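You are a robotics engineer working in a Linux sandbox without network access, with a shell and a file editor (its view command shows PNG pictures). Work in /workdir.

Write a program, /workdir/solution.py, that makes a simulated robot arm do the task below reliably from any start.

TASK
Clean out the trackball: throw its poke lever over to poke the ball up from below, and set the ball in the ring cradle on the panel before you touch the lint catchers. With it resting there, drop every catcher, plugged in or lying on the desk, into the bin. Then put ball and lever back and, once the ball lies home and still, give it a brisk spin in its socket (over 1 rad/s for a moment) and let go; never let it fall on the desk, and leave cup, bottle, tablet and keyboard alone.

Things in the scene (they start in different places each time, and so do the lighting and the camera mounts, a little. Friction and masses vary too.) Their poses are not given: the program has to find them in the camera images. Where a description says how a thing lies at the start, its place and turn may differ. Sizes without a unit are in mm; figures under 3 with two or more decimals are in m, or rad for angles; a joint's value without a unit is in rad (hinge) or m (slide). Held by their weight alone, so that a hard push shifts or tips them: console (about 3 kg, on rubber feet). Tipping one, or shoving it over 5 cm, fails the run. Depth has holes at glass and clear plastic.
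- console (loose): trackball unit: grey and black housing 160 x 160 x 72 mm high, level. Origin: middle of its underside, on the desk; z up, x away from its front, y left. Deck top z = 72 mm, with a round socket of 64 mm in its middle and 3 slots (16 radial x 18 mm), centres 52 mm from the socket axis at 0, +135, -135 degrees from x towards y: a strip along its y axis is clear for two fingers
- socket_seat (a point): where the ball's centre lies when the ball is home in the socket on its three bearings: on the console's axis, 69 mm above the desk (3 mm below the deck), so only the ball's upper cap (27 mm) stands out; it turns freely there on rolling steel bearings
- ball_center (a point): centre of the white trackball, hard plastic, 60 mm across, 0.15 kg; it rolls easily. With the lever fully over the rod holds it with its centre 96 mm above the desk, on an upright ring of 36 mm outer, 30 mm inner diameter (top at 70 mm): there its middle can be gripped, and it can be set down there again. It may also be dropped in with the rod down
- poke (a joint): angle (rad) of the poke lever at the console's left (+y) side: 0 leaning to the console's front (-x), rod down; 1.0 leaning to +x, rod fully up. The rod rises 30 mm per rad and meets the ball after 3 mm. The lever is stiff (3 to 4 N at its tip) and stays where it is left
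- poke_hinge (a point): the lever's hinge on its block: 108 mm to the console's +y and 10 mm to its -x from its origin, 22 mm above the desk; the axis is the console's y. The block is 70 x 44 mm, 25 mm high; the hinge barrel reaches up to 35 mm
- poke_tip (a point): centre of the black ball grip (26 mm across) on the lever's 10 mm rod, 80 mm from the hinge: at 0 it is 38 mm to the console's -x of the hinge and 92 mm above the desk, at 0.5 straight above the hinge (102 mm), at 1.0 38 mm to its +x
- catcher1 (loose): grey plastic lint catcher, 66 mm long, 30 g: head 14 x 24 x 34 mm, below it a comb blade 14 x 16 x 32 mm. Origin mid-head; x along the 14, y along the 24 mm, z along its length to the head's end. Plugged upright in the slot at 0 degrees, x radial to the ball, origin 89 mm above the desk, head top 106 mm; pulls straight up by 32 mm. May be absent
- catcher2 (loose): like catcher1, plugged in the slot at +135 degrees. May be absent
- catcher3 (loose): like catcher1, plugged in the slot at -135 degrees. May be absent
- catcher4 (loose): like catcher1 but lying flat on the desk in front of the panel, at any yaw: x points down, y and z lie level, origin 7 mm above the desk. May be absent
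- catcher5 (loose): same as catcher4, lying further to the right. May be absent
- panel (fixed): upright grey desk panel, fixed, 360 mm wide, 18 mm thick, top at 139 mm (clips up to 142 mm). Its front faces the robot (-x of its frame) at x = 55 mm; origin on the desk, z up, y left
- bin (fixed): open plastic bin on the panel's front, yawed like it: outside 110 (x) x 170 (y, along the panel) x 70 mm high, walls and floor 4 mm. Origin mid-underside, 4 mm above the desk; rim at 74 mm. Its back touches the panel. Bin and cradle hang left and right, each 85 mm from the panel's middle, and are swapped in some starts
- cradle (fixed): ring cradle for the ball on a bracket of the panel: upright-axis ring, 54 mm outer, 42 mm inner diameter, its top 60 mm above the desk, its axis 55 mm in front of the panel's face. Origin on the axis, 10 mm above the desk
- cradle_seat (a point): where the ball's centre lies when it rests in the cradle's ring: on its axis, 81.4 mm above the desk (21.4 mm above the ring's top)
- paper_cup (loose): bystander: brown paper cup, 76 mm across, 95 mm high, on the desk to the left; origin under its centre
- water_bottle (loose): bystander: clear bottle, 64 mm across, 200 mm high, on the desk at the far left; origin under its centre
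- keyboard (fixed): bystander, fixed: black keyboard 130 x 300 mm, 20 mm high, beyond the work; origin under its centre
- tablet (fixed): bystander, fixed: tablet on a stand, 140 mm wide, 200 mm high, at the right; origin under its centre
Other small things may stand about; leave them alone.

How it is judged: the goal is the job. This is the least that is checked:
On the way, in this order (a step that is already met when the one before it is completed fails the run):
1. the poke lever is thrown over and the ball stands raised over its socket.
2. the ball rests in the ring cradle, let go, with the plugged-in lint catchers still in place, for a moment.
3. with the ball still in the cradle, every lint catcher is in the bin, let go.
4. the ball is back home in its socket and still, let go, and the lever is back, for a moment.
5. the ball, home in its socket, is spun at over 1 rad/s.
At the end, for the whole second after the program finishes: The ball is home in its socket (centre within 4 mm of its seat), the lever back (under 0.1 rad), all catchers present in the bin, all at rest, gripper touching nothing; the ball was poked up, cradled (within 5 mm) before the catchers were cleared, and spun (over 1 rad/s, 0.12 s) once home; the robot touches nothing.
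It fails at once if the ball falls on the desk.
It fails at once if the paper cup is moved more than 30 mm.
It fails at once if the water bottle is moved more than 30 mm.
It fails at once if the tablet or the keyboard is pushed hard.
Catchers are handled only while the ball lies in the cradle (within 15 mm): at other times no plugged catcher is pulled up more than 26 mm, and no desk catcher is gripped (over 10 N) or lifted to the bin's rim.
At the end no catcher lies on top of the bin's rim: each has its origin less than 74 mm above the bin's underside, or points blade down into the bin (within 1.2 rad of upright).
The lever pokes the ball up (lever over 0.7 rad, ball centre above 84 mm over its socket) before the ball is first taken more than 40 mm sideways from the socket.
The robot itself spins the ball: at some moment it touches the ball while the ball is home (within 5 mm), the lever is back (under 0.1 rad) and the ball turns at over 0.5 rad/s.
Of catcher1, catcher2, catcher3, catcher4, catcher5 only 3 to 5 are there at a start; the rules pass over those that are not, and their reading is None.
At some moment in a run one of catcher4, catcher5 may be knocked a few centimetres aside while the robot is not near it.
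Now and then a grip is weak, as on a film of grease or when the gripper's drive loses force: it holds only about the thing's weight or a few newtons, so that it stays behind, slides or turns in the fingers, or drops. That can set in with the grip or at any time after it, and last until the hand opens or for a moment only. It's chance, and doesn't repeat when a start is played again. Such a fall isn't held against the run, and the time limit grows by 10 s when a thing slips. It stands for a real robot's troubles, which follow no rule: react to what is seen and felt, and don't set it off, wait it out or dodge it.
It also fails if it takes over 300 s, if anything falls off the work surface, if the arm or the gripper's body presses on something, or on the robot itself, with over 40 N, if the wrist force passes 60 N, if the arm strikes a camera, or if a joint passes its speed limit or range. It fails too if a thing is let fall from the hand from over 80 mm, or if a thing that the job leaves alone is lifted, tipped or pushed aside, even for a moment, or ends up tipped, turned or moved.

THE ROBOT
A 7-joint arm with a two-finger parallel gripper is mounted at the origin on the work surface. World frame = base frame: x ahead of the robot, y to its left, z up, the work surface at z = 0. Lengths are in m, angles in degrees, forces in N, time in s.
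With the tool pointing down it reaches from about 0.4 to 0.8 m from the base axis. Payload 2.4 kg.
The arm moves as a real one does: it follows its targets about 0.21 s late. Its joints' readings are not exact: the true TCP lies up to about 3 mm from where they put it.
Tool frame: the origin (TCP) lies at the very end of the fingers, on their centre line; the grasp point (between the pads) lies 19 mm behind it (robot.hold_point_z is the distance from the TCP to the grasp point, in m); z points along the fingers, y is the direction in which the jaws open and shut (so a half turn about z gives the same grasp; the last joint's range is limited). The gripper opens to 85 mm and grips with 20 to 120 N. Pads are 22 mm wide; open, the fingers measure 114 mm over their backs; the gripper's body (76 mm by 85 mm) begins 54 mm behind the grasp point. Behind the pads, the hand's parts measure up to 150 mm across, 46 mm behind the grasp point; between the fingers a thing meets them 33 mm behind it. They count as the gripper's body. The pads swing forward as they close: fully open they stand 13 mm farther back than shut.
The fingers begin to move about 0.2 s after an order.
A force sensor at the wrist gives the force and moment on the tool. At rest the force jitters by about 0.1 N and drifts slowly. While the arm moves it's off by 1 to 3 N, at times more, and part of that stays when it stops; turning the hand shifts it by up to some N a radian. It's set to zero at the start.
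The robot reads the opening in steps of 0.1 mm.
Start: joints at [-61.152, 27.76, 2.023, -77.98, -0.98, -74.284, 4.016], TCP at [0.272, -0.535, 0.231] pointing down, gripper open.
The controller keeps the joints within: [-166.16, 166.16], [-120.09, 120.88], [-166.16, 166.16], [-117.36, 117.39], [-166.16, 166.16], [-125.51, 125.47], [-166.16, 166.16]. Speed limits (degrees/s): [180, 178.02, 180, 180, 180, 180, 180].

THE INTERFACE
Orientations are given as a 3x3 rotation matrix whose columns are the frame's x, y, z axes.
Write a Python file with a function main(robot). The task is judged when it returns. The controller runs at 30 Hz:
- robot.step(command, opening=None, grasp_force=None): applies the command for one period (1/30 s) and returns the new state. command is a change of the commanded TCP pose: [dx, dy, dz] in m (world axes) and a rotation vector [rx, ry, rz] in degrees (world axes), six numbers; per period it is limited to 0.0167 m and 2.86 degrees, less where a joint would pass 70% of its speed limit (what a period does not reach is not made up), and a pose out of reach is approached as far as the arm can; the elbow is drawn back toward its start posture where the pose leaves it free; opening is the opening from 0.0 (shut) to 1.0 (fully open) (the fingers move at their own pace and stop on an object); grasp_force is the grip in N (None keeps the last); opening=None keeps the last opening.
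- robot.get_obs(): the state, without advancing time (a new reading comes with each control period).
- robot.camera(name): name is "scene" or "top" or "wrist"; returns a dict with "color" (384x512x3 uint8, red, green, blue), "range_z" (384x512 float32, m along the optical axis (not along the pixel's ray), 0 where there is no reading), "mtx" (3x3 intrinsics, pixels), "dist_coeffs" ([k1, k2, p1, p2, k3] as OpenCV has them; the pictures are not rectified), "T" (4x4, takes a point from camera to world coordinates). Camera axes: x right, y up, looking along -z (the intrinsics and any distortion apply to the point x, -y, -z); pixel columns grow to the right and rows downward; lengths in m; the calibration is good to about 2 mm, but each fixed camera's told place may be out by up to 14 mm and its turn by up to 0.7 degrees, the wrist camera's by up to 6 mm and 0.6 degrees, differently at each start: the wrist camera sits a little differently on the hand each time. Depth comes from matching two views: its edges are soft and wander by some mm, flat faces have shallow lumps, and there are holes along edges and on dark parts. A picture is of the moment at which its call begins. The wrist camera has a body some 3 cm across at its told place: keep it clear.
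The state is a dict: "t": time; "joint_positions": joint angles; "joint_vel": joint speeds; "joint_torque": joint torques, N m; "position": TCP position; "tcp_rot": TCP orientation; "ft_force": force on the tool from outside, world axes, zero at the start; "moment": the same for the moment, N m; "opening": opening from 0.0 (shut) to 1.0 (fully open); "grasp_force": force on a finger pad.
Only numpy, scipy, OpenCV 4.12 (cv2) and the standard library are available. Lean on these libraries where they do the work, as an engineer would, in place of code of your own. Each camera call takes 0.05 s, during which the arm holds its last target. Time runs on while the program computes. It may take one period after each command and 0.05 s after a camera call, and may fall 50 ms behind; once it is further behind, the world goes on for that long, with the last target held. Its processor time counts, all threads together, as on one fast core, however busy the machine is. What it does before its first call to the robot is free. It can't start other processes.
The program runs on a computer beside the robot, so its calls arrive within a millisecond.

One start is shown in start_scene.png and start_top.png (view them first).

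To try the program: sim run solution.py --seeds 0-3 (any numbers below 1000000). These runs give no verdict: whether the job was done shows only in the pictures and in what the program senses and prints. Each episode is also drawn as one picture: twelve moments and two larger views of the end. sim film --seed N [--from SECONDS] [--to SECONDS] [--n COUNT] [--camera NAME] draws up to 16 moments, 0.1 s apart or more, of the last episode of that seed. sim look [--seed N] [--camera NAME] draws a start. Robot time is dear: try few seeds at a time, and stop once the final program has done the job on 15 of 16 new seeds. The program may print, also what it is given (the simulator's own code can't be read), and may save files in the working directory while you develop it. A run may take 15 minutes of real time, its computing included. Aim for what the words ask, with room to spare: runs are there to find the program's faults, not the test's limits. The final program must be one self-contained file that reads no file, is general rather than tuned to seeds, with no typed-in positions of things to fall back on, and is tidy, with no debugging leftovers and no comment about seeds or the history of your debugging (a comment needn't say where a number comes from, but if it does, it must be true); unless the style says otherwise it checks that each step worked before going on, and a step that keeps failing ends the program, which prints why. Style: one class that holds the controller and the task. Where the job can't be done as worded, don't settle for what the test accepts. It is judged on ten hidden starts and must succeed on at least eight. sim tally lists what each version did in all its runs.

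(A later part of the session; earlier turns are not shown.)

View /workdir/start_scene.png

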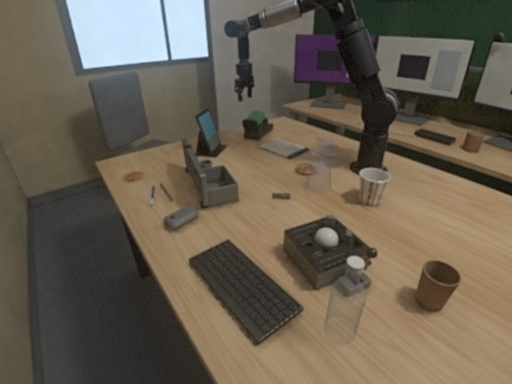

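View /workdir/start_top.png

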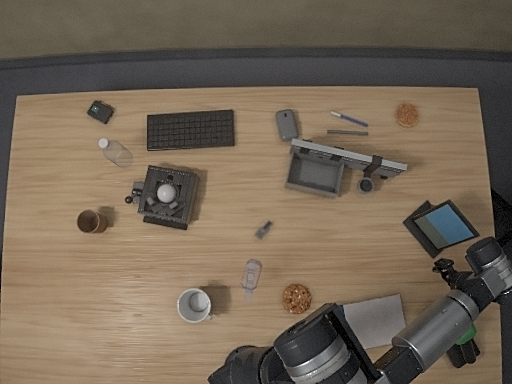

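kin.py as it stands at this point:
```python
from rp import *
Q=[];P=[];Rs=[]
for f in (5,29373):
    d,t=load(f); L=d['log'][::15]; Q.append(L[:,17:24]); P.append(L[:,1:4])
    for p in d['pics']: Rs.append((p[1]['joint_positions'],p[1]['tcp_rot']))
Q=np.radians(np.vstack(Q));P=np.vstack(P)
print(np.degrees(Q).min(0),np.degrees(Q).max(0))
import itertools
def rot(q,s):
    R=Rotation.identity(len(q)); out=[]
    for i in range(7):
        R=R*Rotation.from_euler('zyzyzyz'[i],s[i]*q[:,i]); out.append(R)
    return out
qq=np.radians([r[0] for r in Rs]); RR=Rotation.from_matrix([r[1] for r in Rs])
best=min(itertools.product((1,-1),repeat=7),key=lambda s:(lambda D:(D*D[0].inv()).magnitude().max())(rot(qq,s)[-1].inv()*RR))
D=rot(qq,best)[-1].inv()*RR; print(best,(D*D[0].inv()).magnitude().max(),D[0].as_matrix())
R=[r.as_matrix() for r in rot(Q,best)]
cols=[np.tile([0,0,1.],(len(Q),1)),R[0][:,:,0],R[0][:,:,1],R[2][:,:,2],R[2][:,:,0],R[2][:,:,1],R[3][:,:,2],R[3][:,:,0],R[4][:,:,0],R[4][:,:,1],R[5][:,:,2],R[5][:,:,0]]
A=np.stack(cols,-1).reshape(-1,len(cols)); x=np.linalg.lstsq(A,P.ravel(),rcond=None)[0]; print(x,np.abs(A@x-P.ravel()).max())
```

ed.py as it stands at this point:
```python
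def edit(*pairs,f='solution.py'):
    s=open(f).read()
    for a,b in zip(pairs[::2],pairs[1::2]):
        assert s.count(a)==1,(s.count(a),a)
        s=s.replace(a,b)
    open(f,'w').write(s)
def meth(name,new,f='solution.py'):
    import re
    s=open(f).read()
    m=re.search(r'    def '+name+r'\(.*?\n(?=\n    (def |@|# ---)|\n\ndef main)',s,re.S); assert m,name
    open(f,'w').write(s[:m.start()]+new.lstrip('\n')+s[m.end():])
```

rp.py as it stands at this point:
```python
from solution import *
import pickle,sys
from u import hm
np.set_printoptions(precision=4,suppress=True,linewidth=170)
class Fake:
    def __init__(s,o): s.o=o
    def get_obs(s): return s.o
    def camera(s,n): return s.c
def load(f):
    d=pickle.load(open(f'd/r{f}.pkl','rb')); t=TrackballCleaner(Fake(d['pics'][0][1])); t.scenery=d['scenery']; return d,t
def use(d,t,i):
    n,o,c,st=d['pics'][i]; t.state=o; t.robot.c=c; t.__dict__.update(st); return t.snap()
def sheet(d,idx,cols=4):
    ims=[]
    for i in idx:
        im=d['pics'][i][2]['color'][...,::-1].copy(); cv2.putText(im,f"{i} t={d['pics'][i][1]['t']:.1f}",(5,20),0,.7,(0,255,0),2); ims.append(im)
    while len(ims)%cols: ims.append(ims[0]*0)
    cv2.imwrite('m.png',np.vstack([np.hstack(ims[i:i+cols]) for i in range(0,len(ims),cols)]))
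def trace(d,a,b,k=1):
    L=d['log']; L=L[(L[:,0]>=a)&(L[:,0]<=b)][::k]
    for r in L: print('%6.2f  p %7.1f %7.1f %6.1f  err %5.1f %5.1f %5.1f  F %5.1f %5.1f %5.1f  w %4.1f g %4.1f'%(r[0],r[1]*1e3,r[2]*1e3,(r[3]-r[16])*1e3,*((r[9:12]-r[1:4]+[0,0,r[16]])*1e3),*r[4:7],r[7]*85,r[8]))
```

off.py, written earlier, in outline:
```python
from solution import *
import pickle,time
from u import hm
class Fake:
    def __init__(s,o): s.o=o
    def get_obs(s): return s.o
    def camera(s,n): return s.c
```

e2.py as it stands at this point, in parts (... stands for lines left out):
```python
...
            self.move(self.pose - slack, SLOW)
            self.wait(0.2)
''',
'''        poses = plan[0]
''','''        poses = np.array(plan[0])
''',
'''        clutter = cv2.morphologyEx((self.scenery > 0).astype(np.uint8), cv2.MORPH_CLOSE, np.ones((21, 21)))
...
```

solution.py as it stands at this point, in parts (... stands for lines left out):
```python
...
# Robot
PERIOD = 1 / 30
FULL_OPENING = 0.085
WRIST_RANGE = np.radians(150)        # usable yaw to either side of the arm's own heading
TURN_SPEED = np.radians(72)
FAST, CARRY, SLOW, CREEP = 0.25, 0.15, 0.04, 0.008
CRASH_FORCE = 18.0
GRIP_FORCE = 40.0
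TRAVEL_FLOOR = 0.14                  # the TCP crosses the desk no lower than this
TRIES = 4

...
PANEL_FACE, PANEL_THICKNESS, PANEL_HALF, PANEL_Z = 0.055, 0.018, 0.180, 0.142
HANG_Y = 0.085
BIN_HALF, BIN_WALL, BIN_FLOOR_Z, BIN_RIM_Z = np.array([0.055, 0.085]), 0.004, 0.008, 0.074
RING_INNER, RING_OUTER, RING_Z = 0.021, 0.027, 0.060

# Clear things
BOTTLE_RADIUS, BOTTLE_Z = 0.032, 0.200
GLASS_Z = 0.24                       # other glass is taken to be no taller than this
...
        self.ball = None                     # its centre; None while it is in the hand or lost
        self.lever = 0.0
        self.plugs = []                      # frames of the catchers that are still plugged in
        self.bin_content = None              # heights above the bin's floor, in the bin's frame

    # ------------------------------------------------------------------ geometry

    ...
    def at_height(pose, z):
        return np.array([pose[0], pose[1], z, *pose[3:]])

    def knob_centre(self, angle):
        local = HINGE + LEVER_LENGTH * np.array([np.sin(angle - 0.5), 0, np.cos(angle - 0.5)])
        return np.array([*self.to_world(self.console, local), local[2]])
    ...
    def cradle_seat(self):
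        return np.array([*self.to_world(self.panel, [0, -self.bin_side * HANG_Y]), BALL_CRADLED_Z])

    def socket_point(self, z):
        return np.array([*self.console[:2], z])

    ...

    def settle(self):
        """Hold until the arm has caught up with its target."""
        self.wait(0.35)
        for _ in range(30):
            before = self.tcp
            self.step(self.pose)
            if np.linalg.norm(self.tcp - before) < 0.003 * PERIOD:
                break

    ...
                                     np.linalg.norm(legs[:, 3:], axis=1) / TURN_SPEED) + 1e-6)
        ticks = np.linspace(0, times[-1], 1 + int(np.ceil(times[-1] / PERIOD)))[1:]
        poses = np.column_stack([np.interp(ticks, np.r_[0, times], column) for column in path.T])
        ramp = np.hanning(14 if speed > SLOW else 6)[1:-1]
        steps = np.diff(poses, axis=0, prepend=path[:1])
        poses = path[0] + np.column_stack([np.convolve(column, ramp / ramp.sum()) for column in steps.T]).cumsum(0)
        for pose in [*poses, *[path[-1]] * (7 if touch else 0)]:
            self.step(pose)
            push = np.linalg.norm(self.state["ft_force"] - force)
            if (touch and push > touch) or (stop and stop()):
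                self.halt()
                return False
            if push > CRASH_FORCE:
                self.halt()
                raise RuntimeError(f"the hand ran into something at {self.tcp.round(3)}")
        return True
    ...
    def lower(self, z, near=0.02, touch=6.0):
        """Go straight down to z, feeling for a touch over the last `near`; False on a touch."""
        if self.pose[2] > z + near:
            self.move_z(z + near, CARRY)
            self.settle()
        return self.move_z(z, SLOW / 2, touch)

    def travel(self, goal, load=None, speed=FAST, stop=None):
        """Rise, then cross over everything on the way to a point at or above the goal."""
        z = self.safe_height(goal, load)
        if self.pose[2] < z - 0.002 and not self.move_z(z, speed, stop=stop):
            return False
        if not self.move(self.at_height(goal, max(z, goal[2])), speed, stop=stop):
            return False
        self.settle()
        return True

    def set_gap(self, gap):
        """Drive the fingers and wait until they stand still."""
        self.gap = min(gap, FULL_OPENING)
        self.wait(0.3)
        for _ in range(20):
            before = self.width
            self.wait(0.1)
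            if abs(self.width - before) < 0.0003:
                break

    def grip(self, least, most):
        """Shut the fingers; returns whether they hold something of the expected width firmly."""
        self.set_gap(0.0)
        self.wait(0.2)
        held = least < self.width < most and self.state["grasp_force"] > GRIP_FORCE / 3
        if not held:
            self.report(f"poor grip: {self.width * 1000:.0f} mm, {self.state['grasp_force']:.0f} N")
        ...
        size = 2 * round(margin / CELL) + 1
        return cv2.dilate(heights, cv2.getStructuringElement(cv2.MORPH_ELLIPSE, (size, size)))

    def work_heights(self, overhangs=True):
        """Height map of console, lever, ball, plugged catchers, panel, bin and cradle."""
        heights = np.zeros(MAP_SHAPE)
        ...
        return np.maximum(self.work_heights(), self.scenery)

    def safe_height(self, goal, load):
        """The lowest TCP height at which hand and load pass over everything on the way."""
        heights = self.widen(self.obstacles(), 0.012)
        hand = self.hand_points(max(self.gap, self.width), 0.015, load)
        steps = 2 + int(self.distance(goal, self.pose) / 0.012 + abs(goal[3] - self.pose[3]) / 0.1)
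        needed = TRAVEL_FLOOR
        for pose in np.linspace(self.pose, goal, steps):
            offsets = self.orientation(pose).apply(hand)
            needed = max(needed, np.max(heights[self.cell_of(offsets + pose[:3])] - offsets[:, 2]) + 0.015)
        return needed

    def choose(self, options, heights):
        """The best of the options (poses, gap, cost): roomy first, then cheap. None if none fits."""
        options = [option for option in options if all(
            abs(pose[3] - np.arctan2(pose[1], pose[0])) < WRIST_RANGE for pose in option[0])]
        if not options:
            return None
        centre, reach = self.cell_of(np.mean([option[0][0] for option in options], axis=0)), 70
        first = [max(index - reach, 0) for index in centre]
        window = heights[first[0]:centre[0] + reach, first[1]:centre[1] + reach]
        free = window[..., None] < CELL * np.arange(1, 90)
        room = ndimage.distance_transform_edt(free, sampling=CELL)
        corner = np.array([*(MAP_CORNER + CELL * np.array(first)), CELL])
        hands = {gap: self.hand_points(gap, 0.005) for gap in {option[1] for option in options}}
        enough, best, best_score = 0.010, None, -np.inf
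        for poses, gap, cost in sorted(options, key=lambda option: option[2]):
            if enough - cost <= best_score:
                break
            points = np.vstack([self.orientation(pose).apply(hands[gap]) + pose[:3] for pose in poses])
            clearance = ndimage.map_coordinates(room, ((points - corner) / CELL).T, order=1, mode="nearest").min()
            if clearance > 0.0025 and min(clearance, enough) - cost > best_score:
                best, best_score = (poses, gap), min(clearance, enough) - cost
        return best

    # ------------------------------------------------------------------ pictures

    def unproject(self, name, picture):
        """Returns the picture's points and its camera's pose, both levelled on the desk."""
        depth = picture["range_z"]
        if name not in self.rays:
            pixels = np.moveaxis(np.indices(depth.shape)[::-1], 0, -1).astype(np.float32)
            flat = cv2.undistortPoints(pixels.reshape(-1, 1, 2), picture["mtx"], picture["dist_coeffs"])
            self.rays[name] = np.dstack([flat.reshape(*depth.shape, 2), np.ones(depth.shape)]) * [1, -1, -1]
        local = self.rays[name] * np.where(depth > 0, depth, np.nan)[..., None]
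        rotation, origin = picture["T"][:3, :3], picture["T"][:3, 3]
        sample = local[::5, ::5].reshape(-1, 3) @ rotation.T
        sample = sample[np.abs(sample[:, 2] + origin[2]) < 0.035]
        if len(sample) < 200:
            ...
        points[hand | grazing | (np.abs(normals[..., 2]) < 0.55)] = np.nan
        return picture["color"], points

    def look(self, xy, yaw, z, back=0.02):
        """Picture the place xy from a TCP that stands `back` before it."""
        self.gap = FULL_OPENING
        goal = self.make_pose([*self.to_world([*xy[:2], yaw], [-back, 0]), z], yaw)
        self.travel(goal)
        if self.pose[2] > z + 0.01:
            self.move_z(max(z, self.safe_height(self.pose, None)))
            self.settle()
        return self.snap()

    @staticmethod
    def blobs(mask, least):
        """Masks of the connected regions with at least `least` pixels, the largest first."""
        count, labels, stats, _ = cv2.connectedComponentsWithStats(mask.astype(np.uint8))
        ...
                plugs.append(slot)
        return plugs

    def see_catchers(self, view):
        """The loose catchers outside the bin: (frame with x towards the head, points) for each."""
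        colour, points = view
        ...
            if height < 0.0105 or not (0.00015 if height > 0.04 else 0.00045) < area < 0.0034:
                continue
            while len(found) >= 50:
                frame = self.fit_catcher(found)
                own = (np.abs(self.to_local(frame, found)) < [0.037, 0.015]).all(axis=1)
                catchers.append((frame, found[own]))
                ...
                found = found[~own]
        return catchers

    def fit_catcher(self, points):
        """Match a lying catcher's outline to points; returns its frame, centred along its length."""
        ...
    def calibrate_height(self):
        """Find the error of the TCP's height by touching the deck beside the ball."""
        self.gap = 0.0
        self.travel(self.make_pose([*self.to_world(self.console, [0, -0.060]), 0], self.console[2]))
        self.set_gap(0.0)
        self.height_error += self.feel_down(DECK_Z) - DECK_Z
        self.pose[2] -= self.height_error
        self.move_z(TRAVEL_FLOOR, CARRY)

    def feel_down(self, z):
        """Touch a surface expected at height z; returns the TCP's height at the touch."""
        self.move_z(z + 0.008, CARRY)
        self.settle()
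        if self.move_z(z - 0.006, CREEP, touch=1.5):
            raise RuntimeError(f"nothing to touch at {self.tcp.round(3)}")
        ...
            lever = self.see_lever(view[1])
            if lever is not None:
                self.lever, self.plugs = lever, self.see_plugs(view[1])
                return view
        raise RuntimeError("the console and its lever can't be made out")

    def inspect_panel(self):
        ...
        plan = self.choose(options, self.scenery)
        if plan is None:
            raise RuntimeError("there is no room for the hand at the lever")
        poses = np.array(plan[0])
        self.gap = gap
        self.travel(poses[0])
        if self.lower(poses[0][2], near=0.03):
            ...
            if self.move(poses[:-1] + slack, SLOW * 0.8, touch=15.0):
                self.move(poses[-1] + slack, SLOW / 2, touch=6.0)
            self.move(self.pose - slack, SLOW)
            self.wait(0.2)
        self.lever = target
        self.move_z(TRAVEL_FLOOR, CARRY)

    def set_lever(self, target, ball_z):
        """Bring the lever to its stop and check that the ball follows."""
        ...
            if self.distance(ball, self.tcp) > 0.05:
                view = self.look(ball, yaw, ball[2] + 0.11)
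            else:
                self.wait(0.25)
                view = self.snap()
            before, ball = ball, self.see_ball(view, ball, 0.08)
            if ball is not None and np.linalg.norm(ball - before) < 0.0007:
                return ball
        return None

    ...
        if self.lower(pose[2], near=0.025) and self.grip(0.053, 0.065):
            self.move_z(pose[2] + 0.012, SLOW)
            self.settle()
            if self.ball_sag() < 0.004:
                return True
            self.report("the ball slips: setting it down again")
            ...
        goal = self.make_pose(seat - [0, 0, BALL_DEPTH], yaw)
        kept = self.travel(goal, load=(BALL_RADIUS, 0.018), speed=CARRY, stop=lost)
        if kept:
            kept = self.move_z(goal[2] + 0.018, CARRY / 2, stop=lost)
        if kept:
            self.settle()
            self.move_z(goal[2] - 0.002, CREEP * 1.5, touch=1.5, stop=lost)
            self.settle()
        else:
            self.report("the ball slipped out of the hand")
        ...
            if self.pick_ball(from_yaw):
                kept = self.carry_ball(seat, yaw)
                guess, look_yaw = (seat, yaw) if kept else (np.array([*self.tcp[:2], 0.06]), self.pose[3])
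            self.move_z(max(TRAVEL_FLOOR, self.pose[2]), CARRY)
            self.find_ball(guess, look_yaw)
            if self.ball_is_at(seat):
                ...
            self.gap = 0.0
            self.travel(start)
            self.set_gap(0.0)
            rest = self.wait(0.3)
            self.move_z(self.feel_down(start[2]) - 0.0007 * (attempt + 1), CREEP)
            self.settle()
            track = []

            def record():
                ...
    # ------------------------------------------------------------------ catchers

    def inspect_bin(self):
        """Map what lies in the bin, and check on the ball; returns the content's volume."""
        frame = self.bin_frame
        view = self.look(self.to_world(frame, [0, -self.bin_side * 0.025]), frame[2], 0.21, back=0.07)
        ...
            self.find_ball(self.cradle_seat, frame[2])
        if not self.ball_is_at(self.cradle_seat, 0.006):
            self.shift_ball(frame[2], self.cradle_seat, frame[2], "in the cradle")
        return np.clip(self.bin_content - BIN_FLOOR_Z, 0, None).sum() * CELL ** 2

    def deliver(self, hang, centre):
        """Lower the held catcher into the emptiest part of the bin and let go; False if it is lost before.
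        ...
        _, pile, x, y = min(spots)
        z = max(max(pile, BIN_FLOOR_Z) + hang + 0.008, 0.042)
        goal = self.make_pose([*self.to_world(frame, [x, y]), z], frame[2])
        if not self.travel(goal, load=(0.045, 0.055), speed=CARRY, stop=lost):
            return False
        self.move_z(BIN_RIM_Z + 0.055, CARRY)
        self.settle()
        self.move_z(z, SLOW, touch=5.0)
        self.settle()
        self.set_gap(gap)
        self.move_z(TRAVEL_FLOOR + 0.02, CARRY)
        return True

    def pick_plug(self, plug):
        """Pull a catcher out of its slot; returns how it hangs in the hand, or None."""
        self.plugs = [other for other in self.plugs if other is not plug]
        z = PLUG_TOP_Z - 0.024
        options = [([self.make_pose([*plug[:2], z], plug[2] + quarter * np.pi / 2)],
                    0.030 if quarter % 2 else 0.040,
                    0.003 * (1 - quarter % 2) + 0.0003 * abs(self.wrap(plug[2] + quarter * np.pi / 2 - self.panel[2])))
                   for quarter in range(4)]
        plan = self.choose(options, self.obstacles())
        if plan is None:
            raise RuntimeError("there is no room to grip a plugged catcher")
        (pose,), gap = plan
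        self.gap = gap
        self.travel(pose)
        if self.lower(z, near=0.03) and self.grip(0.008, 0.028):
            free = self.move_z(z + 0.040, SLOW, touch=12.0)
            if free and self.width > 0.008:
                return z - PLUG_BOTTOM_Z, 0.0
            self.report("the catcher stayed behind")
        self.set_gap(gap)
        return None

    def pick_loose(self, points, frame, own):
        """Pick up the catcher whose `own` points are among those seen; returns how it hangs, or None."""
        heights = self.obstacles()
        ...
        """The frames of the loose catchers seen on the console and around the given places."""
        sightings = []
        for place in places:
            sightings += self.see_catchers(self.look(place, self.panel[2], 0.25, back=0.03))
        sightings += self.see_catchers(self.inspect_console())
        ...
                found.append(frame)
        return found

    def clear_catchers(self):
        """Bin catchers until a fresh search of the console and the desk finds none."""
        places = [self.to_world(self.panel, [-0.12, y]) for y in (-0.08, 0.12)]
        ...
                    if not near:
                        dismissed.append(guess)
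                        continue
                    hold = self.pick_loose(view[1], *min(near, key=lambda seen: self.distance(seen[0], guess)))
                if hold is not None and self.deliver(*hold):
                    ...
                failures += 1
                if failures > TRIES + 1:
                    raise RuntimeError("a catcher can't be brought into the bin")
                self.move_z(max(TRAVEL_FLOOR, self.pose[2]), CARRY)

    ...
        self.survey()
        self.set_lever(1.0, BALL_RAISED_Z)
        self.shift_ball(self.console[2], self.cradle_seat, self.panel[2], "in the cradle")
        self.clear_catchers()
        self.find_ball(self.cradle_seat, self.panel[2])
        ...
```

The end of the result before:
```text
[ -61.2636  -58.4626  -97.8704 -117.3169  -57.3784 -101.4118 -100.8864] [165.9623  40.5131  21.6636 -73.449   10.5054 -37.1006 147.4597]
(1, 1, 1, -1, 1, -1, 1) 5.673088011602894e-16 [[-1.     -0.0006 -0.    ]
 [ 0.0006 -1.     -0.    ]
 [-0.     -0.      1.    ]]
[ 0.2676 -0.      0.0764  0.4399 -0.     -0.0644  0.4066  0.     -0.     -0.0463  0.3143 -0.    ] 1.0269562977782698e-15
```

```bash
cd /workdir; cat >> kin.py <<'E'
W=P-0.3143*R[5][:,:,2]-[0,0,.2676]; D=np.linalg.norm(W,axis=1); q4=np.degrees(Q[:,3]); q3=np.degrees(Q[:,2])
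for a in (-118,-116,-114,-112,-110,-106):
    m=(q4>a)&(q4<a+2); print(a,m.sum(),np.percentile(D[m],[0,50,100]) if m.any() else '',q3[m].round()[:12])
print(load(5)[0]['log'][:,20].min())
# ring's outer wall
for f,idx in ((29373,(6,12,14)),(5,(6,11,13))):
  d,t=load(f)
  for i in idx:
    use(d,t,i); Pn=t.unproject('wrist',d['pics'][i][2])[0]; fr=np.array([*t.cradle_seat[:2],t.panel[2]]); l=t.to_local(fr,Pn); r=np.hypot(l[...,0],l[...,1])
    m=(r<.029)&(r>.025)&(Pn[...,2]>.005)&(Pn[...,2]<.058)&(l[...,0]<.015); print(np.histogram(Pn[m][:,2],np.arange(.005,.06,.005))[0])
d,t=load(29373); a=d['pics'][12][2]['color'][40:170,30:160]; b=d['pics'][1][2]['color'][130:220,170:260]
d=pickle.load(open('d/w0.pkl','rb')); c=d['views'][2][1]['color'][110:240,370:500]
d=pickle.load(open('d/w1.pkl','rb')); e=d['scene']['color'][130:220,170:260]
cv2.imwrite('m.png',np.hstack([cv2.resize(x[...,::-1],(500,500),interpolation=cv2.INTER_CUBIC) for x in (a,b,c,e)]))
E
python3 kin.py
```

View /workdir/m.png

```text
[ -61.2636  -58.4626  -97.8704 -117.3169  -57.3784 -101.4118 -100.8864] [165.9623  40.5131  21.6636 -73.449   10.5054 -37.1006 147.4597]
(1, 1, 1, -1, 1, -1, 1) 5.673088011602894e-16 [[-1.     -0.0006 -0.    ]
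 [ 0.0006 -1.     -0.    ]
 [-0.     -0.      1.    ]]
[ 0.2676 -0.      0.0764  0.4399 -0.     -0.0644  0.4066  0.     -0.     -0.0463  0.3143 -0.    ] 1.0269562977782698e-15
-118 7 [0.4064 0.4132 0.441 ] [ -5. -34. -48. -50. -91. -92. -51.]
-116 6 [0.4364 0.437  0.462 ] [ -8.   3. -52. -52. -52. -52.]
-114 14 [0.4245 0.4444 0.4632] [ -8. -15. -18. -18. -18. -78. -55. -54. -76. -79. -54. -54.]
-112 24 [0.4388 0.4646 0.5017] [ 14. -12. -12. -12. -12. -12. -12. -12. -11. -11.   8.  13.]
-110 10 [0.4632 0.468  0.4998] [  9. -17. -14. -13.  -7. -16. -81. -79. -81. -79.]
-106 73 [0.4909 0.5145 0.5363] [  4.  18. -16. -15. -14.  -7. -20. -19. -18. -14.  -0.   0.]
-116.68702236560921
[ 0  0  0  0  0  9 10 16 23 22]
[ 4  3  3  4  4 10 15 29 54 71]
[ 9  1  1  0  4  5 10 13 14 14]
[ 0  4  9  9  9 12  6  7 12 12]
[  5   2   0   1   2   9   5  44 102 106]
[  4   1   1   3   2   4  15  63 156 130]
```

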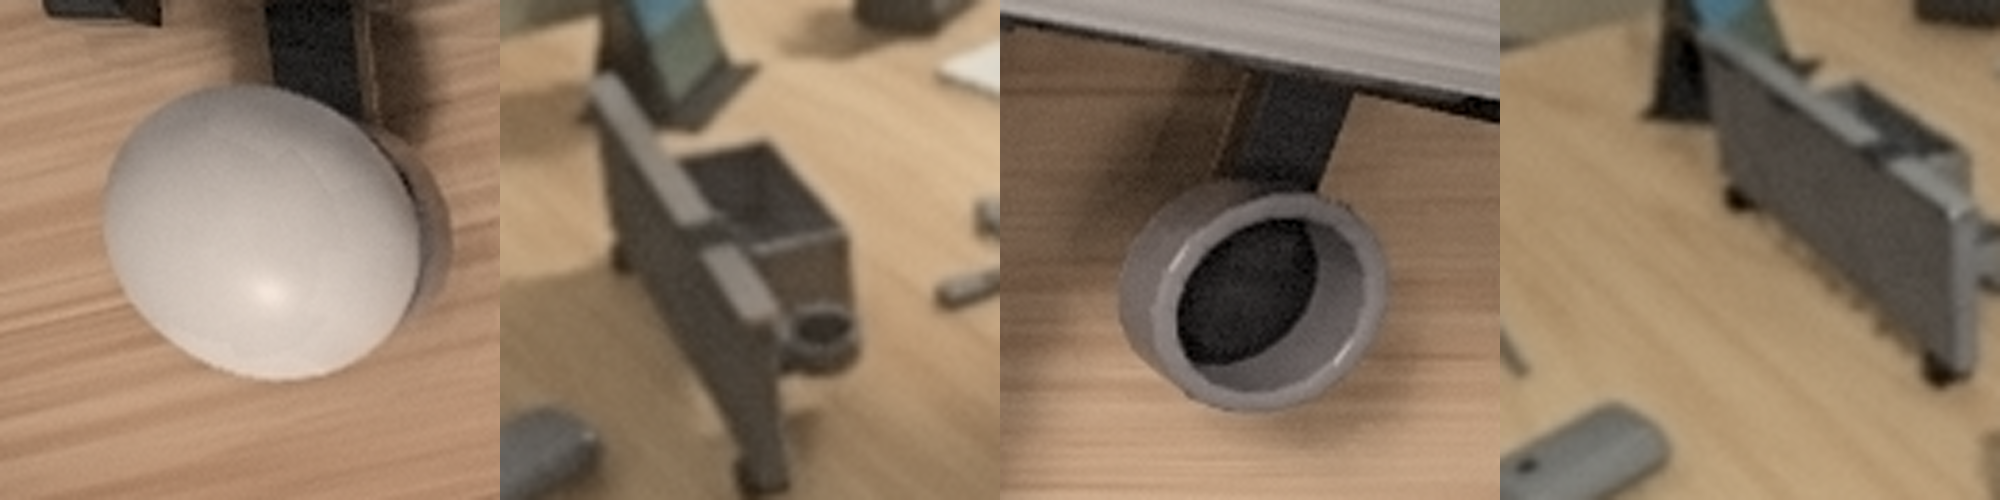

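```bash
cd /workdir; cat > e5.py <<'E'
from ed import *
edit('''WRIST_RANGE = np.radians(150)        # usable yaw to either side of the arm's own heading
TURN_SPEED = np.radians(72)
FAST, CARRY, SLOW, CREEP = 0.25, 0.15, 0.04, 0.008
CRASH_FORCE = 18.0
GRIP_FORCE = 40.0
''','''SHOULDER_Z, UPPER_ARM, FOREARM, HAND_LENGTH = 0.268, 0.440, 0.407, 0.314   # fitted to the joint readings
WRIST_REACH = (0.447, 0.820)         # usable distance from shoulder to wrist
WRIST_BEND, WRIST_TWIST = np.radians([18, 115]), np.radians(147)
TURN_SPEED = np.radians(75)
FAST, CARRY, SLOW, CREEP = 0.28, 0.13, 0.04, 0.008
CRASH_FORCE = 18.0
GRIP_FORCE = 30.0
''',
'''RING_INNER, RING_OUTER, RING_Z = 0.021, 0.027, 0.060
''','''RING_INNER, RING_OUTER, RING_Z = 0.021, 0.027, 0.060
UNDER_CRADLE_Z = 0.033               # a catcher can lie in the gap below the ring
''',
'''    def knob_centre(self, angle):''','''    def reachable(self, pose):
        """Whether the joints stay well inside their ranges, with the elbow straight above the arm."""
        hand = self.orientation(pose)
        wrist = pose[:3] - hand.apply([0, 0, HAND_LENGTH]) - [0, 0, SHOULDER_Z]
        span = np.linalg.norm(wrist)
        if not WRIST_REACH[0] < span < WRIST_REACH[1]:
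            return False
        pitch = np.arccos(wrist[2] / span) + np.arccos((span ** 2 + FOREARM ** 2 - UPPER_ARM ** 2) / (2 * span * FOREARM))
        forearm = Rotation.from_euler("ZY", [np.arctan2(wrist[1], wrist[0]), pitch])
        last = (forearm.inv() * hand).as_matrix()[2]
        bend, twist = np.arccos(np.clip(last[2], -1, 1)), np.arctan2(-last[1], last[0])
        return WRIST_BEND[0] < bend < WRIST_BEND[1] and abs(twist) < WRIST_TWIST

    def knob_centre(self, angle):''',
'''        self.wait(0.35)
        for _ in range(30):''','''        self.wait(0.2)
        for _ in range(30):''','< 0.003 * PERIOD','< 0.006 * PERIOD',
'np.hanning(14 if speed > SLOW else 6)','np.hanning(12 if speed > SLOW else 5)',
'[path[-1]] * (7 if touch else 0)','[path[-1]] * (5 if touch else 0)',
'''            if push > CRASH_FORCE:
''','''            if push > CRASH_FORCE and np.linalg.norm(self.state["ft_force"]) > np.linalg.norm(force):
''',
'''            self.move_z(z + near, CARRY)
            self.settle()
        return self.move_z(z, SLOW / 2, touch)''','''            self.move_z(z + near, FAST * 0.7)
            self.wait(0.15)
        return self.move_z(z, SLOW * 0.7, touch)''',
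'''        self.settle()
        return True

    def set_gap''','''        self.settle()
        self.make_up_lag()
        return True

    def make_up_lag(self):
        """Repeat the part of a move that the controller dropped because a joint was too slow."""
        for _ in range(3):
            short = self.pose[:3] - self.tcp
            turn = (self.orientation(self.pose) * Rotation.from_matrix(self.state["tcp_rot"]).inv()).as_rotvec()
            if np.linalg.norm(short) < 0.004 and np.linalg.norm(turn) < 0.01:
                return
            for _ in range(30):
                self.state = self.robot.step([*short / 30, *np.degrees(turn) / 30])
            self.settle()
        raise RuntimeError(f"the arm can't reach {self.pose[:3].round(3)}")

    def set_gap''',
'''        self.wait(0.3)
        for _ in range(20):
            before = self.width
            self.wait(0.1)
''','''        self.wait(0.25)
        for _ in range(30):
            before = self.width
            self.wait(2 * PERIOD)
''',
'''        self.set_gap(0.0)
        self.wait(0.2)
''','''        self.set_gap(0.0)
        self.wait(0.1)
''',
'''        """The lowest TCP height at which hand and load pass over everything on the way."""''',
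'''        """The lowest TCP height at which hand and load pass over everything, and the arm is not folded up."""''',
'''            offsets = self.orientation(pose).apply(hand)
            needed = max(needed, np.max(heights[self.cell_of(offsets + pose[:3])] - offsets[:, 2]) + 0.015)
''','''            offsets = self.orientation(pose).apply(hand)
            needed = max(needed, np.max(heights[self.cell_of(offsets + pose[:3])] - offsets[:, 2]) + 0.015)
            back = self.orientation(pose).apply([0, 0, -HAND_LENGTH])
            lacking = (WRIST_REACH[0] + 0.01) ** 2 - np.sum((pose[:2] + back[:2]) ** 2)
            if lacking > 0:
                needed = max(needed, SHOULDER_Z + np.sqrt(lacking) - back[2])
''')
meth('choose','''
    def choose(self, options, heights):
        """The best of the options (poses, gap, cost): roomy first, then cheap. None if none fits.

        The hand comes straight down to the first of the poses and goes straight up from the last.
        """
        if not options:
            return None
        middle = self.cell_of(np.mean([option[0][0] for option in options], axis=0))
        window = tuple(slice(max(index - 75, 0), index + 75) for index in middle)
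        levels = CELL * np.arange(1, 90)
        hollow = self.cradle_mask()[window][..., None] & (levels > 0.016) & (levels < UNDER_CRADLE_Z)
        room = ndimage.distance_transform_edt((heights[window][..., None] < levels) | hollow, sampling=CELL)
        corner = np.array([*self.cells[window][0, 0], CELL])
        hands = {}

        def clearance(poses, gap, spacing):
            if (gap, spacing) not in hands:
                hands[gap, spacing] = self.hand_points(gap, spacing)
            points = np.vstack([self.orientation(pose).apply(hands[gap, spacing]) + pose[:3] for pose in poses])
            return ndimage.map_coordinates(room, ((points - corner) / CELL).T, order=1, mode="nearest").min()

        least, enough, best, best_score = 0.0025, 0.010, None, -np.inf
        for poses, gap, cost in sorted(options, key=lambda option: option[2]):
            needed = max(least, best_score + cost)
            if needed >= enough:
                break
            if clearance(poses, gap, 0.02) <= needed or not all(map(self.reachable, poses)):
                continue
            above = [self.at_height(pose, pose[2] + rise) for pose in (poses[0], poses[-1]) for rise in (0.02, 0.045, 0.07)]
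            worst = min(clearance(poses, gap, 0.005), clearance(above, gap, 0.008), enough)
            if worst > needed:
                best, best_score = (np.array(poses), gap), worst - cost
        return best
''')
edit('''    def work_heights(self, overhangs=True):''','''    def cradle_mask(self):
        """The cells under the cradle and the ball in it."""
        return self.distance(self.cells, self.cradle_seat) < BALL_RADIUS + CELL

    def work_heights(self, overhangs=True):''',
'''        poses = np.array(plan[0])
''','''        poses = plan[0]
''')
meth('look','''
    def look(self, xy, yaw, z, back=0.02):
        """Picture the place xy from a TCP that stands `back` before it, or less if that is near the base."""
        self.gap = FULL_OPENING
        back = np.clip(np.hypot(*xy[:2]) - 0.40, 0, back)
        self.travel(self.make_pose([*self.to_world([*xy[:2], yaw], [-back, 0]), z], yaw))
        lowest = max(z, self.safe_height(self.pose, None)) if self.pose[2] > z + 0.02 else self.pose[2]
        if self.pose[2] > lowest + 0.02:
            self.move_z(lowest)
            self.settle()
        return self.snap()
''')
meth('see_catchers','''
    def sort_points(self, view):
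        """Split a view into what may be a loose catcher (a mask, and its rise) and bare ground (a mask)."""
        colour, points = view
        cell = self.cell_of(points)
        low = points[..., 2] < 0.028
        rise = points[..., 2] - np.where(low, self.widen(self.work_heights(overhangs=False), 0.003)[cell],
                                         self.widen(self.work_heights(), 0.006)[cell])
        raised = self.rasterize(points[low & (rise > 0.004)]) > 0
        slabs = ndimage.binary_opening(ndimage.binary_closing(raised), np.ones((17, 17)))
        clutter = cv2.morphologyEx(self.scenery, cv2.MORPH_CLOSE, np.ones((21, 21))) + self.widen(slabs * 1.0, 0.015)
        binned = (np.abs(self.to_local(self.bin_frame, points)) < BIN_HALF).all(axis=-1) & (points[..., 2] < 0.082)
        depth = PANEL_FACE - self.to_local(self.panel, points)[..., 0]
        mask = ((depth > 0.012) & (depth < 0.36)) | (self.distance(points, self.console) < 0.2)
        mask &= (self.distance(points, (0, 0)) > 0.3) & (clutter[cell] == 0) & ~binned
        mask &= (rise > 0.008) & (points[..., 2] < 0.145) & (self.greyness(colour) < 0.65)
        mask &= ndimage.binary_opening(ndimage.binary_closing(mask, iterations=2), iterations=2)
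        return mask, rise, rise < 0.005

    def catcher_pieces(self, view):
        """The points of each patch in a view that is the size of a catcher or two, or a part of one."""
        points, (mask, rise, _) = view[1], self.sort_points(view)
        pieces = []
        for blob in self.blobs(ndimage.binary_closing(mask, iterations=2), 40):
            piece = points[blob & mask]
            frame, length, _ = self.rectangle(piece)
            area = len(np.unique(np.floor(piece[:, :2] / 0.002), axis=0)) * 0.002 ** 2
            height = np.median(rise[blob & mask])
            half_hidden = self.distance(frame, self.cradle_seat) < 0.06
            least = 0.00008 if half_hidden else 0.00015 if height > 0.04 else 0.0004
            stands_in_bin = length < 0.045 and (np.abs(self.to_local(self.bin_frame, frame)) < BIN_HALF).all()
            if height > 0.0105 and least < area < 0.0034 and length < 0.14 and not stands_in_bin:
                pieces.append(piece)
        return pieces

    @staticmethod
    def outside_catcher(local):
        """How far points lie outside a lying catcher's outline; x runs from its middle towards the head."""
        along, across = np.moveaxis(local, -1, 0)
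        return np.maximum(np.abs(along) - 0.033, np.abs(across) - np.where(along > -0.001, 0.012, 0.008))
''')
meth('fit_catcher','''
    def fit_catcher(self, points, bare):
        """The frame at which a lying catcher covers the most of its points and the least bare ground."""
        pitch, half, middle = 0.0015, 80, points[:, :2].mean(axis=0)
        image = np.zeros((2 * half + 1, 2 * half + 1), np.float32)
        for group, value in ((bare, -1), (points, 1)):
            index = np.rint((group[:, :2] - middle) / pitch).astype(int)
            image[tuple(index[(np.abs(index) <= half).all(axis=1)].T + half)] = value
        grid = pitch * (np.moveaxis(np.indices((59, 59)), 0, -1) - 29)

        def match(yaw):
            outside = self.outside_catcher(grid @ self.turn(yaw))
            inner = np.clip(-outside / 0.003, 0, 1).astype(np.float32)
            rim = np.clip(outside / 0.003, 0, 1).astype(np.float32) * (outside < 0.006)
            score = cv2.filter2D(image, -1, inner) - 0.5 * cv2.filter2D(np.maximum(image, 0), -1, rim)
            peak = np.array(np.unravel_index(score.argmax(), score.shape))
            return score.max(), *(middle + pitch * (peak - half)), yaw

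        rough = max(map(match, np.radians(np.arange(0, 360, 8))))
        return np.array(max(map(match, rough[3] + np.radians(np.arange(-6, 7, 1.5))))[1:])
''')
meth('pick_loose','''
    def examine(self, guess):
        """Look closely at a loose catcher: (its frame, its top, whether it lies, the heights around), or None."""
        if self.distance(guess, self.cradle_seat) < 0.075:
            places = [self.to_world([*self.cradle_seat[:2], self.panel[2]], [0, y]) for y in (-0.15, 0.0, 0.15)]
            views = [self.look(place, self.panel[2], 0.17, back=0.085) for place in places]
        else:
            views = [self.look(guess, self.panel[2], 0.16, back=0.08)]
        for _ in range(2):
            pieces = [piece for view in views for piece in self.catcher_pieces(view)
                      if self.distance(piece, guess).min() < 0.06]
            if pieces:
                break
            views = [self.look(guess, self.panel[2], 0.22, back=0.03)]
        else:
            return None
        nearest = min(pieces, key=lambda piece: self.distance(piece.mean(axis=0), guess))
        frame, length, _ = self.rectangle(nearest)
        top = np.percentile(nearest[:, 2], 70)
        lies = length > 0.045 or top - self.work_heights(overhangs=False)[self.cell_of(frame)] < 0.04
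        if lies:
            frame = self.fit_catcher(np.vstack([piece for piece in pieces if self.distance(piece, frame).min() < 0.05]),
                                     np.vstack([view[1][self.sort_points(view)[2]] for view in views]))
        heights = self.obstacles()
        known = self.widen(heights, 0.009)
        for _, points in views:
            others = ((points[..., 2] > known[self.cell_of(points)] + 0.007)
                      & (self.outside_catcher(self.to_local(frame, points)) > 0.005))
            heights = np.maximum(heights, self.rasterize(points[ndimage.binary_opening(others, iterations=2)]))
        return frame, top, lies, heights

    def lift_options(self, frame, z, top, lies):
        """Square grips on a catcher near its middle: across it, or over its length."""
        holds = [(0, along, gap, cost + extra) for gap, cost in ((0.042, 0.0), (0.033, 0.002))
                 for along, extra in (((0.007, 0.0), (0.015, 0.001), (-0.015, 0.002)) if lies else ((0.0, 0.0),))]
        holds += [(np.pi / 2, 0.0, 0.080, 0.004)] * lies
        options = []
        for (twist, along, gap, cost), flip, nod, roll, skew in itertools.product(
                holds, (0, np.pi), (0, -0.17, 0.17, -0.35, 0.35, -0.5, 0.5), (0, -0.17, 0.17), (0, -0.25, 0.25)):
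            yaw = frame[2] + twist + flip + skew
            height = z + max(0.0, 0.011 * abs(nod) + (gap / 2 + 0.010) * abs(roll) - 0.002)
            if height < top - 0.0045 and not (skew and (twist or gap < 0.04)):
                pose = self.make_pose([*self.to_world(frame, [along, 0]), height], yaw, self.turn(yaw) @ [roll, nod])
                options.append(([pose], gap, cost + 0.006 * abs(nod) + 0.02 * abs(roll) + 0.012 * abs(skew)
                                + 0.0003 * abs(pose[3] - self.panel[2])))
        return options

    def drag_options(self, frame, z, heights):
        """Grips on any part of a lying catcher by which it can be drawn to a more open place."""
        grid = 0.002 * (np.moveaxis(np.indices((35, 13)), 0, -1).reshape(-1, 2) - [17, 6])
        outline = self.to_world(frame, grid[self.outside_catcher(grid) < 0])
        openness = np.minimum(ndimage.distance_transform_edt(heights < z + 0.004, sampling=CELL), 0.08)
        options = []
        for way, along in itertools.product(np.radians(np.arange(0, 360, 12)), (0, -0.014, 0.014, -0.024, 0.024, -0.033, 0.033)):
            pull = np.array([*self.to_world(frame, [along, 0]), way])
            local = self.to_local(pull, outline)
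            sides = local[local[:, 0] > -0.014, 1]
            gap = 0.006 * np.ceil((np.ptp(sides) + 0.014) / 0.006)
            skew = abs(self.wrap(way - frame[2], np.pi))
            if gap > FULL_OPENING or (0.9 < skew and (along or skew < 1.4)):
                continue
            pull[:2] = self.to_world(pull, [0, (sides.min() + sides.max()) / 2])
            for length, nod, flip in itertools.product((0.035, 0.065), (0, 0.2, 0.4, 0.55), (0, np.pi)):
                gain = (openness[self.cell_of(outline + self.turn(way) @ [length, 0])].mean()
                        - openness[self.cell_of(outline)].mean())
                if gain > 0.008:
                    poses = [self.make_pose([*self.to_world(pull, [x - 0.012 * nod, 0]), z + 0.009 * nod],
                                            way + flip, self.turn(way) @ [0, nod]) for x in (0.04 * nod, 0, length)]
                    options.append((poses, gap, 0.003 * nod + 0.004 * np.sin(2 * skew) + 0.1 * abs(along) - 0.1 * gain))
        return options

    def plan_loose(self, frame, top, lies, heights):
        """Plan to lift a catcher (one pose), or else to drag it (three poses)."""
        ground = np.median(self.work_heights(overhangs=False)[self.distance(self.cells, frame) < 0.015])
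        z = max(min(ground, top - 0.012) + 0.004, top - (0.012 if lies else 0.022))
        plan = self.choose(self.lift_options(frame, z, top, lies), heights)
        if plan is None and lies:
            plan = self.choose(self.drag_options(frame, z, heights), heights)
        return plan

    def pick_loose(self, guess):
        """Pick up the loose catcher near the guess; returns how it hangs in the hand, or why it does not."""
        for _ in range(TRIES):
            seen = self.examine(guess)
            if seen is None:
                return "nothing there"
            frame, top, lies, _ = seen
            plan = self.plan_loose(*seen)
            if plan is None:
                return f"no room for the hand at {frame[:2].round(3)}"
            poses, self.gap = plan
            self.travel(poses[0])
            if not self.lower(poses[0][2], near=top - poses[0][2] + 0.008, touch=4.0):
                self.move_z(self.pose[2] + 0.002, SLOW)
            poses[:, 2] = self.pose[2]
            held = (self.pose[2] < top - 0.003 and (len(poses) == 1 or self.move(poses[1], SLOW * 0.7, touch=5.0))
                    and self.grip(0.006, 0.072))
            if held and len(poses) == 1:
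                hang = 0.004 + 0.045 * np.hypot(*self.pose[4:]) if lies else 0.045
                return hang, self.to_local(self.pose[[0, 1, 3]], frame)[0]
            guess = frame[:2]
            if held:
                self.report("dragging a catcher into the open")
                self.move_z(self.pose[2] + 0.002, SLOW)
                self.wait(0.2)
                self.move(self.at_height(poses[2], self.pose[2]), SLOW, touch=12.0)
                guess = guess + self.pose[:2] - poses[1][:2]
            self.set_gap(plan[1])
            if not held:
                self.move(self.at_height(poses[0], self.pose[2]), SLOW)
            self.move_z(TRAVEL_FLOOR)
        return "it can't be gripped"
''')
meth('pick_plug','''
    def pick_plug(self, plug):
        """Pull a catcher out of its slot; returns how it hangs in the hand, or why it does not."""
        self.plugs = [other for other in self.plugs if other is not plug]
        z = PLUG_TOP_Z - 0.024
        options = [([self.make_pose([*plug[:2], z], plug[2] + quarter * np.pi / 2)],
                    0.030 if quarter % 2 else 0.040,
                    0.003 * (1 - quarter % 2) + 0.0003 * abs(self.wrap(plug[2] + quarter * np.pi / 2 - self.panel[2])))
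                   for quarter in range(4)]
        plan = self.choose(options, self.obstacles())
        if plan is None:
            return "no room for the hand at its slot"
        (pose,), self.gap = plan
        self.travel(pose)
        held = self.lower(z, near=0.028) and self.grip(0.008, 0.028)
        if held and self.move_z(z + 0.038, SLOW, touch=12.0) and self.width > 0.008:
            return z - PLUG_BOTTOM_Z, 0.0
        self.set_gap(plan[1])
        self.move_z(TRAVEL_FLOOR)
        self.inspect_console()
        return "it stayed in its slot"
''')
meth('search','''
    def search(self, places):
        """Where loose catchers are seen: around the bin, at the given places and on the console."""
        views = [self.inspect_bin()]
        views += [self.look(place, self.panel[2], 0.25, back=0.03) for place in places]
        views.append(self.inspect_console())
        found = []
        for piece in sorted((piece for view in views for piece in self.catcher_pieces(view)), key=len, reverse=True):
            if all(self.distance(piece, other).min() > 0.02 for other in found):
                found.append(piece[:, :2].mean(axis=0))
        return found
''')
meth('clear_catchers','''
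    def bin_catcher(self, hold):
        """Deliver a held catcher and check that the bin's content has grown; returns the trouble, if any."""
        before = self.bin_volume
        kept = self.deliver(*hold)
        if not kept:
            self.search_places.append(self.tcp[:2])
        self.inspect_bin()
        gain = (self.bin_volume - before) * 1e6
        if gain < 5:
            return "it is not seen in the bin" if kept else "it slipped out of the hand"
        self.report(f"a catcher is in the bin ({gain:.0f} ml more)")
        return None

    def clear_catchers(self):
        """Bin catchers until a fresh search of the console and the desk finds none."""
        self.search_places = [self.to_world(self.panel, [-0.11, y]) for y in (-0.09, 0.11)]
        dismissed, failures = [], 0
        while True:
            loose = [place for place in self.search(self.search_places)
                     if all(self.distance(place, other) > 0.015 for other in dismissed)]
            if not loose and not self.plugs:
                return
            while loose or self.plugs:
                place = loose.pop() if loose else None
                hold = self.pick_plug(self.plugs[0]) if place is None else self.pick_loose(place)
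                trouble = hold if isinstance(hold, str) else self.bin_catcher(hold)
                if trouble == "nothing there":
                    dismissed.append(place)
                elif trouble:
                    failures += 1
                    if failures > TRIES + 1:
                        raise RuntimeError(f"a catcher can't be brought into the bin: {trouble}")
                    self.report(f"trouble with a catcher: {trouble}")
''')
edit('''        """Map what lies in the bin, and check on the ball; returns the content's volume."""''',
'''        """Map what lies in the bin and check that the ball is still cradled; returns the view."""''',
'''        return np.clip(self.bin_content - BIN_FLOOR_Z, 0, None).sum() * CELL ** 2
''','''        return view
''',
'''    def socket_point(self, z):''','''    @property
    def bin_volume(self):
        return np.clip(self.bin_content - BIN_FLOOR_Z, 0, None).sum() * CELL ** 2

    def socket_point(self, z):''',
'''        self.bin_content = None              # heights above the bin's floor, in the bin's frame
''','''        self.bin_content = np.zeros(MAP_SHAPE)
        self.search_places = []              # where to look for loose catchers
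''',
'''load=(0.045, 0.055), speed=CARRY, stop=lost):
            return False
        self.move_z(BIN_RIM_Z + 0.055, CARRY)
        self.settle()
        self.move_z(z, SLOW, touch=5.0)
        self.settle()
        self.set_gap(gap)
        self.move_z(TRAVEL_FLOOR + 0.02, CARRY)
''','''load=(0.045, 0.055), speed=FAST * 0.8, stop=lost):
            return False
        self.move_z(BIN_RIM_Z + max(hang, 0.030), FAST * 0.7)
        self.wait(0.15)
        self.move_z(z, SLOW, touch=5.0)
        self.set_gap(gap)
        self.move_z(TRAVEL_FLOOR + 0.02)
''',
'''        self.move_z(TRAVEL_FLOOR, CARRY)

    def feel_down''','''        self.move_z(TRAVEL_FLOOR)

    def feel_down''',
'''        self.lever = target
        self.move_z(TRAVEL_FLOOR, CARRY)''','''        self.lever = target
        self.move_z(TRAVEL_FLOOR)''',
'self.move_z(max(TRAVEL_FLOOR, self.pose[2]), CARRY)','self.move_z(max(TRAVEL_FLOOR, self.pose[2]))',
'''        self.travel(self.make_pose([*self.to_world(self.console, [0, -0.060]), 0], self.console[2]))
        self.set_gap(0.0)
''','''        self.travel(self.make_pose([*self.to_world(self.console, [0, -0.060]), 0], self.console[2]))
        self.set_gap(0.0)
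''',
'''        self.move_z(z + 0.008, CARRY)
''','''        self.move_z(z + 0.007, FAST * 0.7)
''',
'''            if self.ball_sag() < 0.004:''','''            if self.ball_sag() < 0.004 and self.state["grasp_force"] > GRIP_FORCE / 3:''',
'''goal[2] + 0.018, CARRY / 2, stop=lost)''','''goal[2] + 0.014, CARRY, stop=lost)''',
'''touch=1.5, stop=lost)
            self.settle()
''','''touch=1.5, stop=lost)
''')
E
python3 e5.py
cat > mc.py <<'E'
from rp import *
import time
from multiprocessing import Pool
d,t=load(29373); use(d,t,12)
def one(s):
    rng=np.random.default_rng(s)
    while True:
        t.panel=np.array([rng.uniform(.48,.62),rng.uniform(-.27,-.09),rng.uniform(-.28,0)]); t.bin_side=rng.choice([-1,1])
        t.console=np.array([rng.uniform(.47,.6),rng.uniform(.05,.28),rng.uniform(-.55,.45)]); t.plugs=[]; t.lever=1.; t.ball=t.cradle_seat
        l=t.to_local(t.panel,t.to_world(t.console,np.array([[x,-.08] for x in np.linspace(-.08,.08,9)])))
        if ((l[:,1]<.195)&(l[:,0]>-.07)).any(): continue
        fr=np.array([rng.uniform(.37,.52),rng.uniform(-.30,-.0),rng.uniform(0,6.28)])
        H=t.work_heights(False); m=t.outside_catcher(t.to_local(fr,t.cells))<.004
        if H[m].max()>0 or t.to_local(t.panel,fr)[0]>.03: continue
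        break
    H=t.obstacles(); out=[]; l0=t.to_local(np.array([*t.cradle_seat[:2],t.panel[2]]),fr); f0=fr.copy(); t0=time.process_time()
    for k in range(4):
        p=t.plan_loose(fr,.0136,True,H)
        if p is None: out.append('FAIL'); break
        if len(p[0])==1: out.append('lift'); break
        P=p[0]; out.append('drag'); way=np.arctan2(*(P[2]-P[1])[1::-1]); sk=t.wrap(way-fr[2],np.pi)
        if abs(sk)<1: fr=np.array([*(P[1][:2]+t.turn(sk)@(fr[:2]-P[1][:2])),fr[2]+sk])
        fr[:2]+=(P[2]-P[1])[:2]
    return out,l0,t.wrap(f0[2]-t.panel[2],np.pi),t.bin_side,np.hypot(*f0[:2]),time.process_time()-t0
with Pool(4) as p: R=p.map(one,range(400))
from collections import Counter
print(Counter(tuple(r[0]) for r in R), max(r[-1] for r in R), np.median([r[-1] for r in R]))
for r in R:
    if r[0]!=['lift']: print(r[0],(r[1]*1000).round(),round(np.degrees(r[2])),r[3],round(r[4],3),round(r[5],1))
E
OMP_NUM_THREADS=1 python3 mc.py
python3 -c "
from rp import *
import off
d,t=load(5)
for i in range(11,29):
    v=use(d,t,i); ps=t.catcher_pieces(v); print(i,[(p.mean(0),len(p),t.fit_catcher(p,v[1][t.sort_points(v)[2]])) for p in ps], t.reachable(t.pose))
"
```

```text
Counter({('lift',): 367, ('FAIL',): 23, ('drag', 'lift'): 10}) 0.7822205209999993 0.14236881050000072
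['FAIL'] [-37.  35.] -1 1 0.531 0.5
['FAIL'] [-106.  227.] 44 1 0.402 0.5
['drag', 'lift'] [-126.  237.] 50 1 0.39 0.7
['FAIL'] [-44. -47.] 46 -1 0.491 0.5
['FAIL'] [-74. 206.] -89 1 0.47 0.6
['drag', 'lift'] [-60.  23.] 67 1 0.59 0.6
['FAIL'] [-7. 22.] 18 1 0.53 0.6
['drag', 'lift'] [ -85. -171.] 68 -1 0.515 0.6
['FAIL'] [-12.  10.] 29 1 0.535 0.7
['FAIL'] [-12. -32.] -50 -1 0.485 0.5
['FAIL'] [-32. -29.] 80 -1 0.506 0.5
['FAIL'] [ -88. -195.] -64 -1 0.438 0.7
['drag', 'lift'] [-46. -53.] -5 -1 0.533 0.8
['FAIL'] [-51. -20.] 68 -1 0.48 0.6
['FAIL'] [-99. 187.] 38 1 0.418 0.6
['FAIL'] [-79. 116.] 82 1 0.437 0.5
['drag', 'lift'] [ -8. -18.] -79 1 0.518 0.7
['drag', 'lift'] [-25.  43.] 54 -1 0.484 0.7
['FAIL'] [-88. 176.] 75 1 0.461 0.5
['FAIL'] [ 7. 17.] -47 1 0.597 0.6
['FAIL'] [-15.  -1.] 78 1 0.579 0.7
['FAIL'] [-72. -55.] 51 -1 0.473 0.5
['FAIL'] [-27.  -3.] 41 -1 0.516 0.6
['FAIL'] [-22. -35.] 36 -1 0.519 0.5
['FAIL'] [ 1. 17.] 83 -1 0.504 0.7
['drag', 'lift'] [-78. 111.] 78 1 0.534 0.7
['drag', 'lift'] [ -5. -63.] -20 1 0.579 0.6
['drag', 'lift'] [-84. 104.] -34 -1 0.454 0.6
['FAIL'] [-38.  10.] -36 1 0.494 0.6
['FAIL'] [-85.  76.] 72 1 0.424 0.6
['FAIL'] [-10.   2.] -57 1 0.55 0.6
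['FAIL'] [-49.  26.] 66 1 0.495 0.5
['drag', 'lift'] [ -89. -132.] 46 -1 0.446 0.8
11 [(array([ 0.4289, -0.2412,  0.0134]), 744, array([ 0.4289, -0.2382,  4.3895])), (array([ 0.4468, -0.1314,  0.0137]), 707, array([ 0.4483, -0.1329,  2.7053]))] True
12 [(array([ 0.2109, -0.4504,  0.0119]), 776, array([ 0.2109, -0.4459,  4.6862])), (array([ 0.4283, -0.2428,  0.0134]), 715, array([ 0.4298, -0.2398,  4.4157])), (array([ 0.4469, -0.1322,  0.0136]), 701, array([ 0.4484, -0.1322,  2.7402]))] True
13 [(array([ 0.4462, -0.1318,  0.0136]), 743, array([ 0.4492, -0.1333,  2.7053])), (array([ 0.4286, -0.2408,  0.0134]), 677, array([ 0.4286, -0.2393,  4.407 ]))] True
14 [] True
15 [(array([ 0.4496, -0.28  ,  0.0136]), 1617, array([ 0.4496, -0.2785,  4.3895])), (array([ 0.446 , -0.1325,  0.0137]), 1331, array([ 0.449 , -0.134 ,  2.7402]))] False
16 [(array([ 0.4496, -0.2791,  0.0137]), 728, array([ 0.4496, -0.2776,  4.4157]))] True
17 [(array([ 0.4496, -0.2813,  0.0136]), 1521, array([ 0.4511, -0.2783,  4.3808]))] True
18 [] True
19 [] True
20 [] True
21 [] True
22 [(array([ 0.2106, -0.4509,  0.0119]), 753, array([ 0.2106, -0.4464,  4.66  ]))] True
23 [] True
24 [] True
25 [] True
26 [(array([ 0.2111, -0.4504,  0.0121]), 781, array([ 0.2111, -0.4459,  4.6949]))] True
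27 [] True
28 [] True
```

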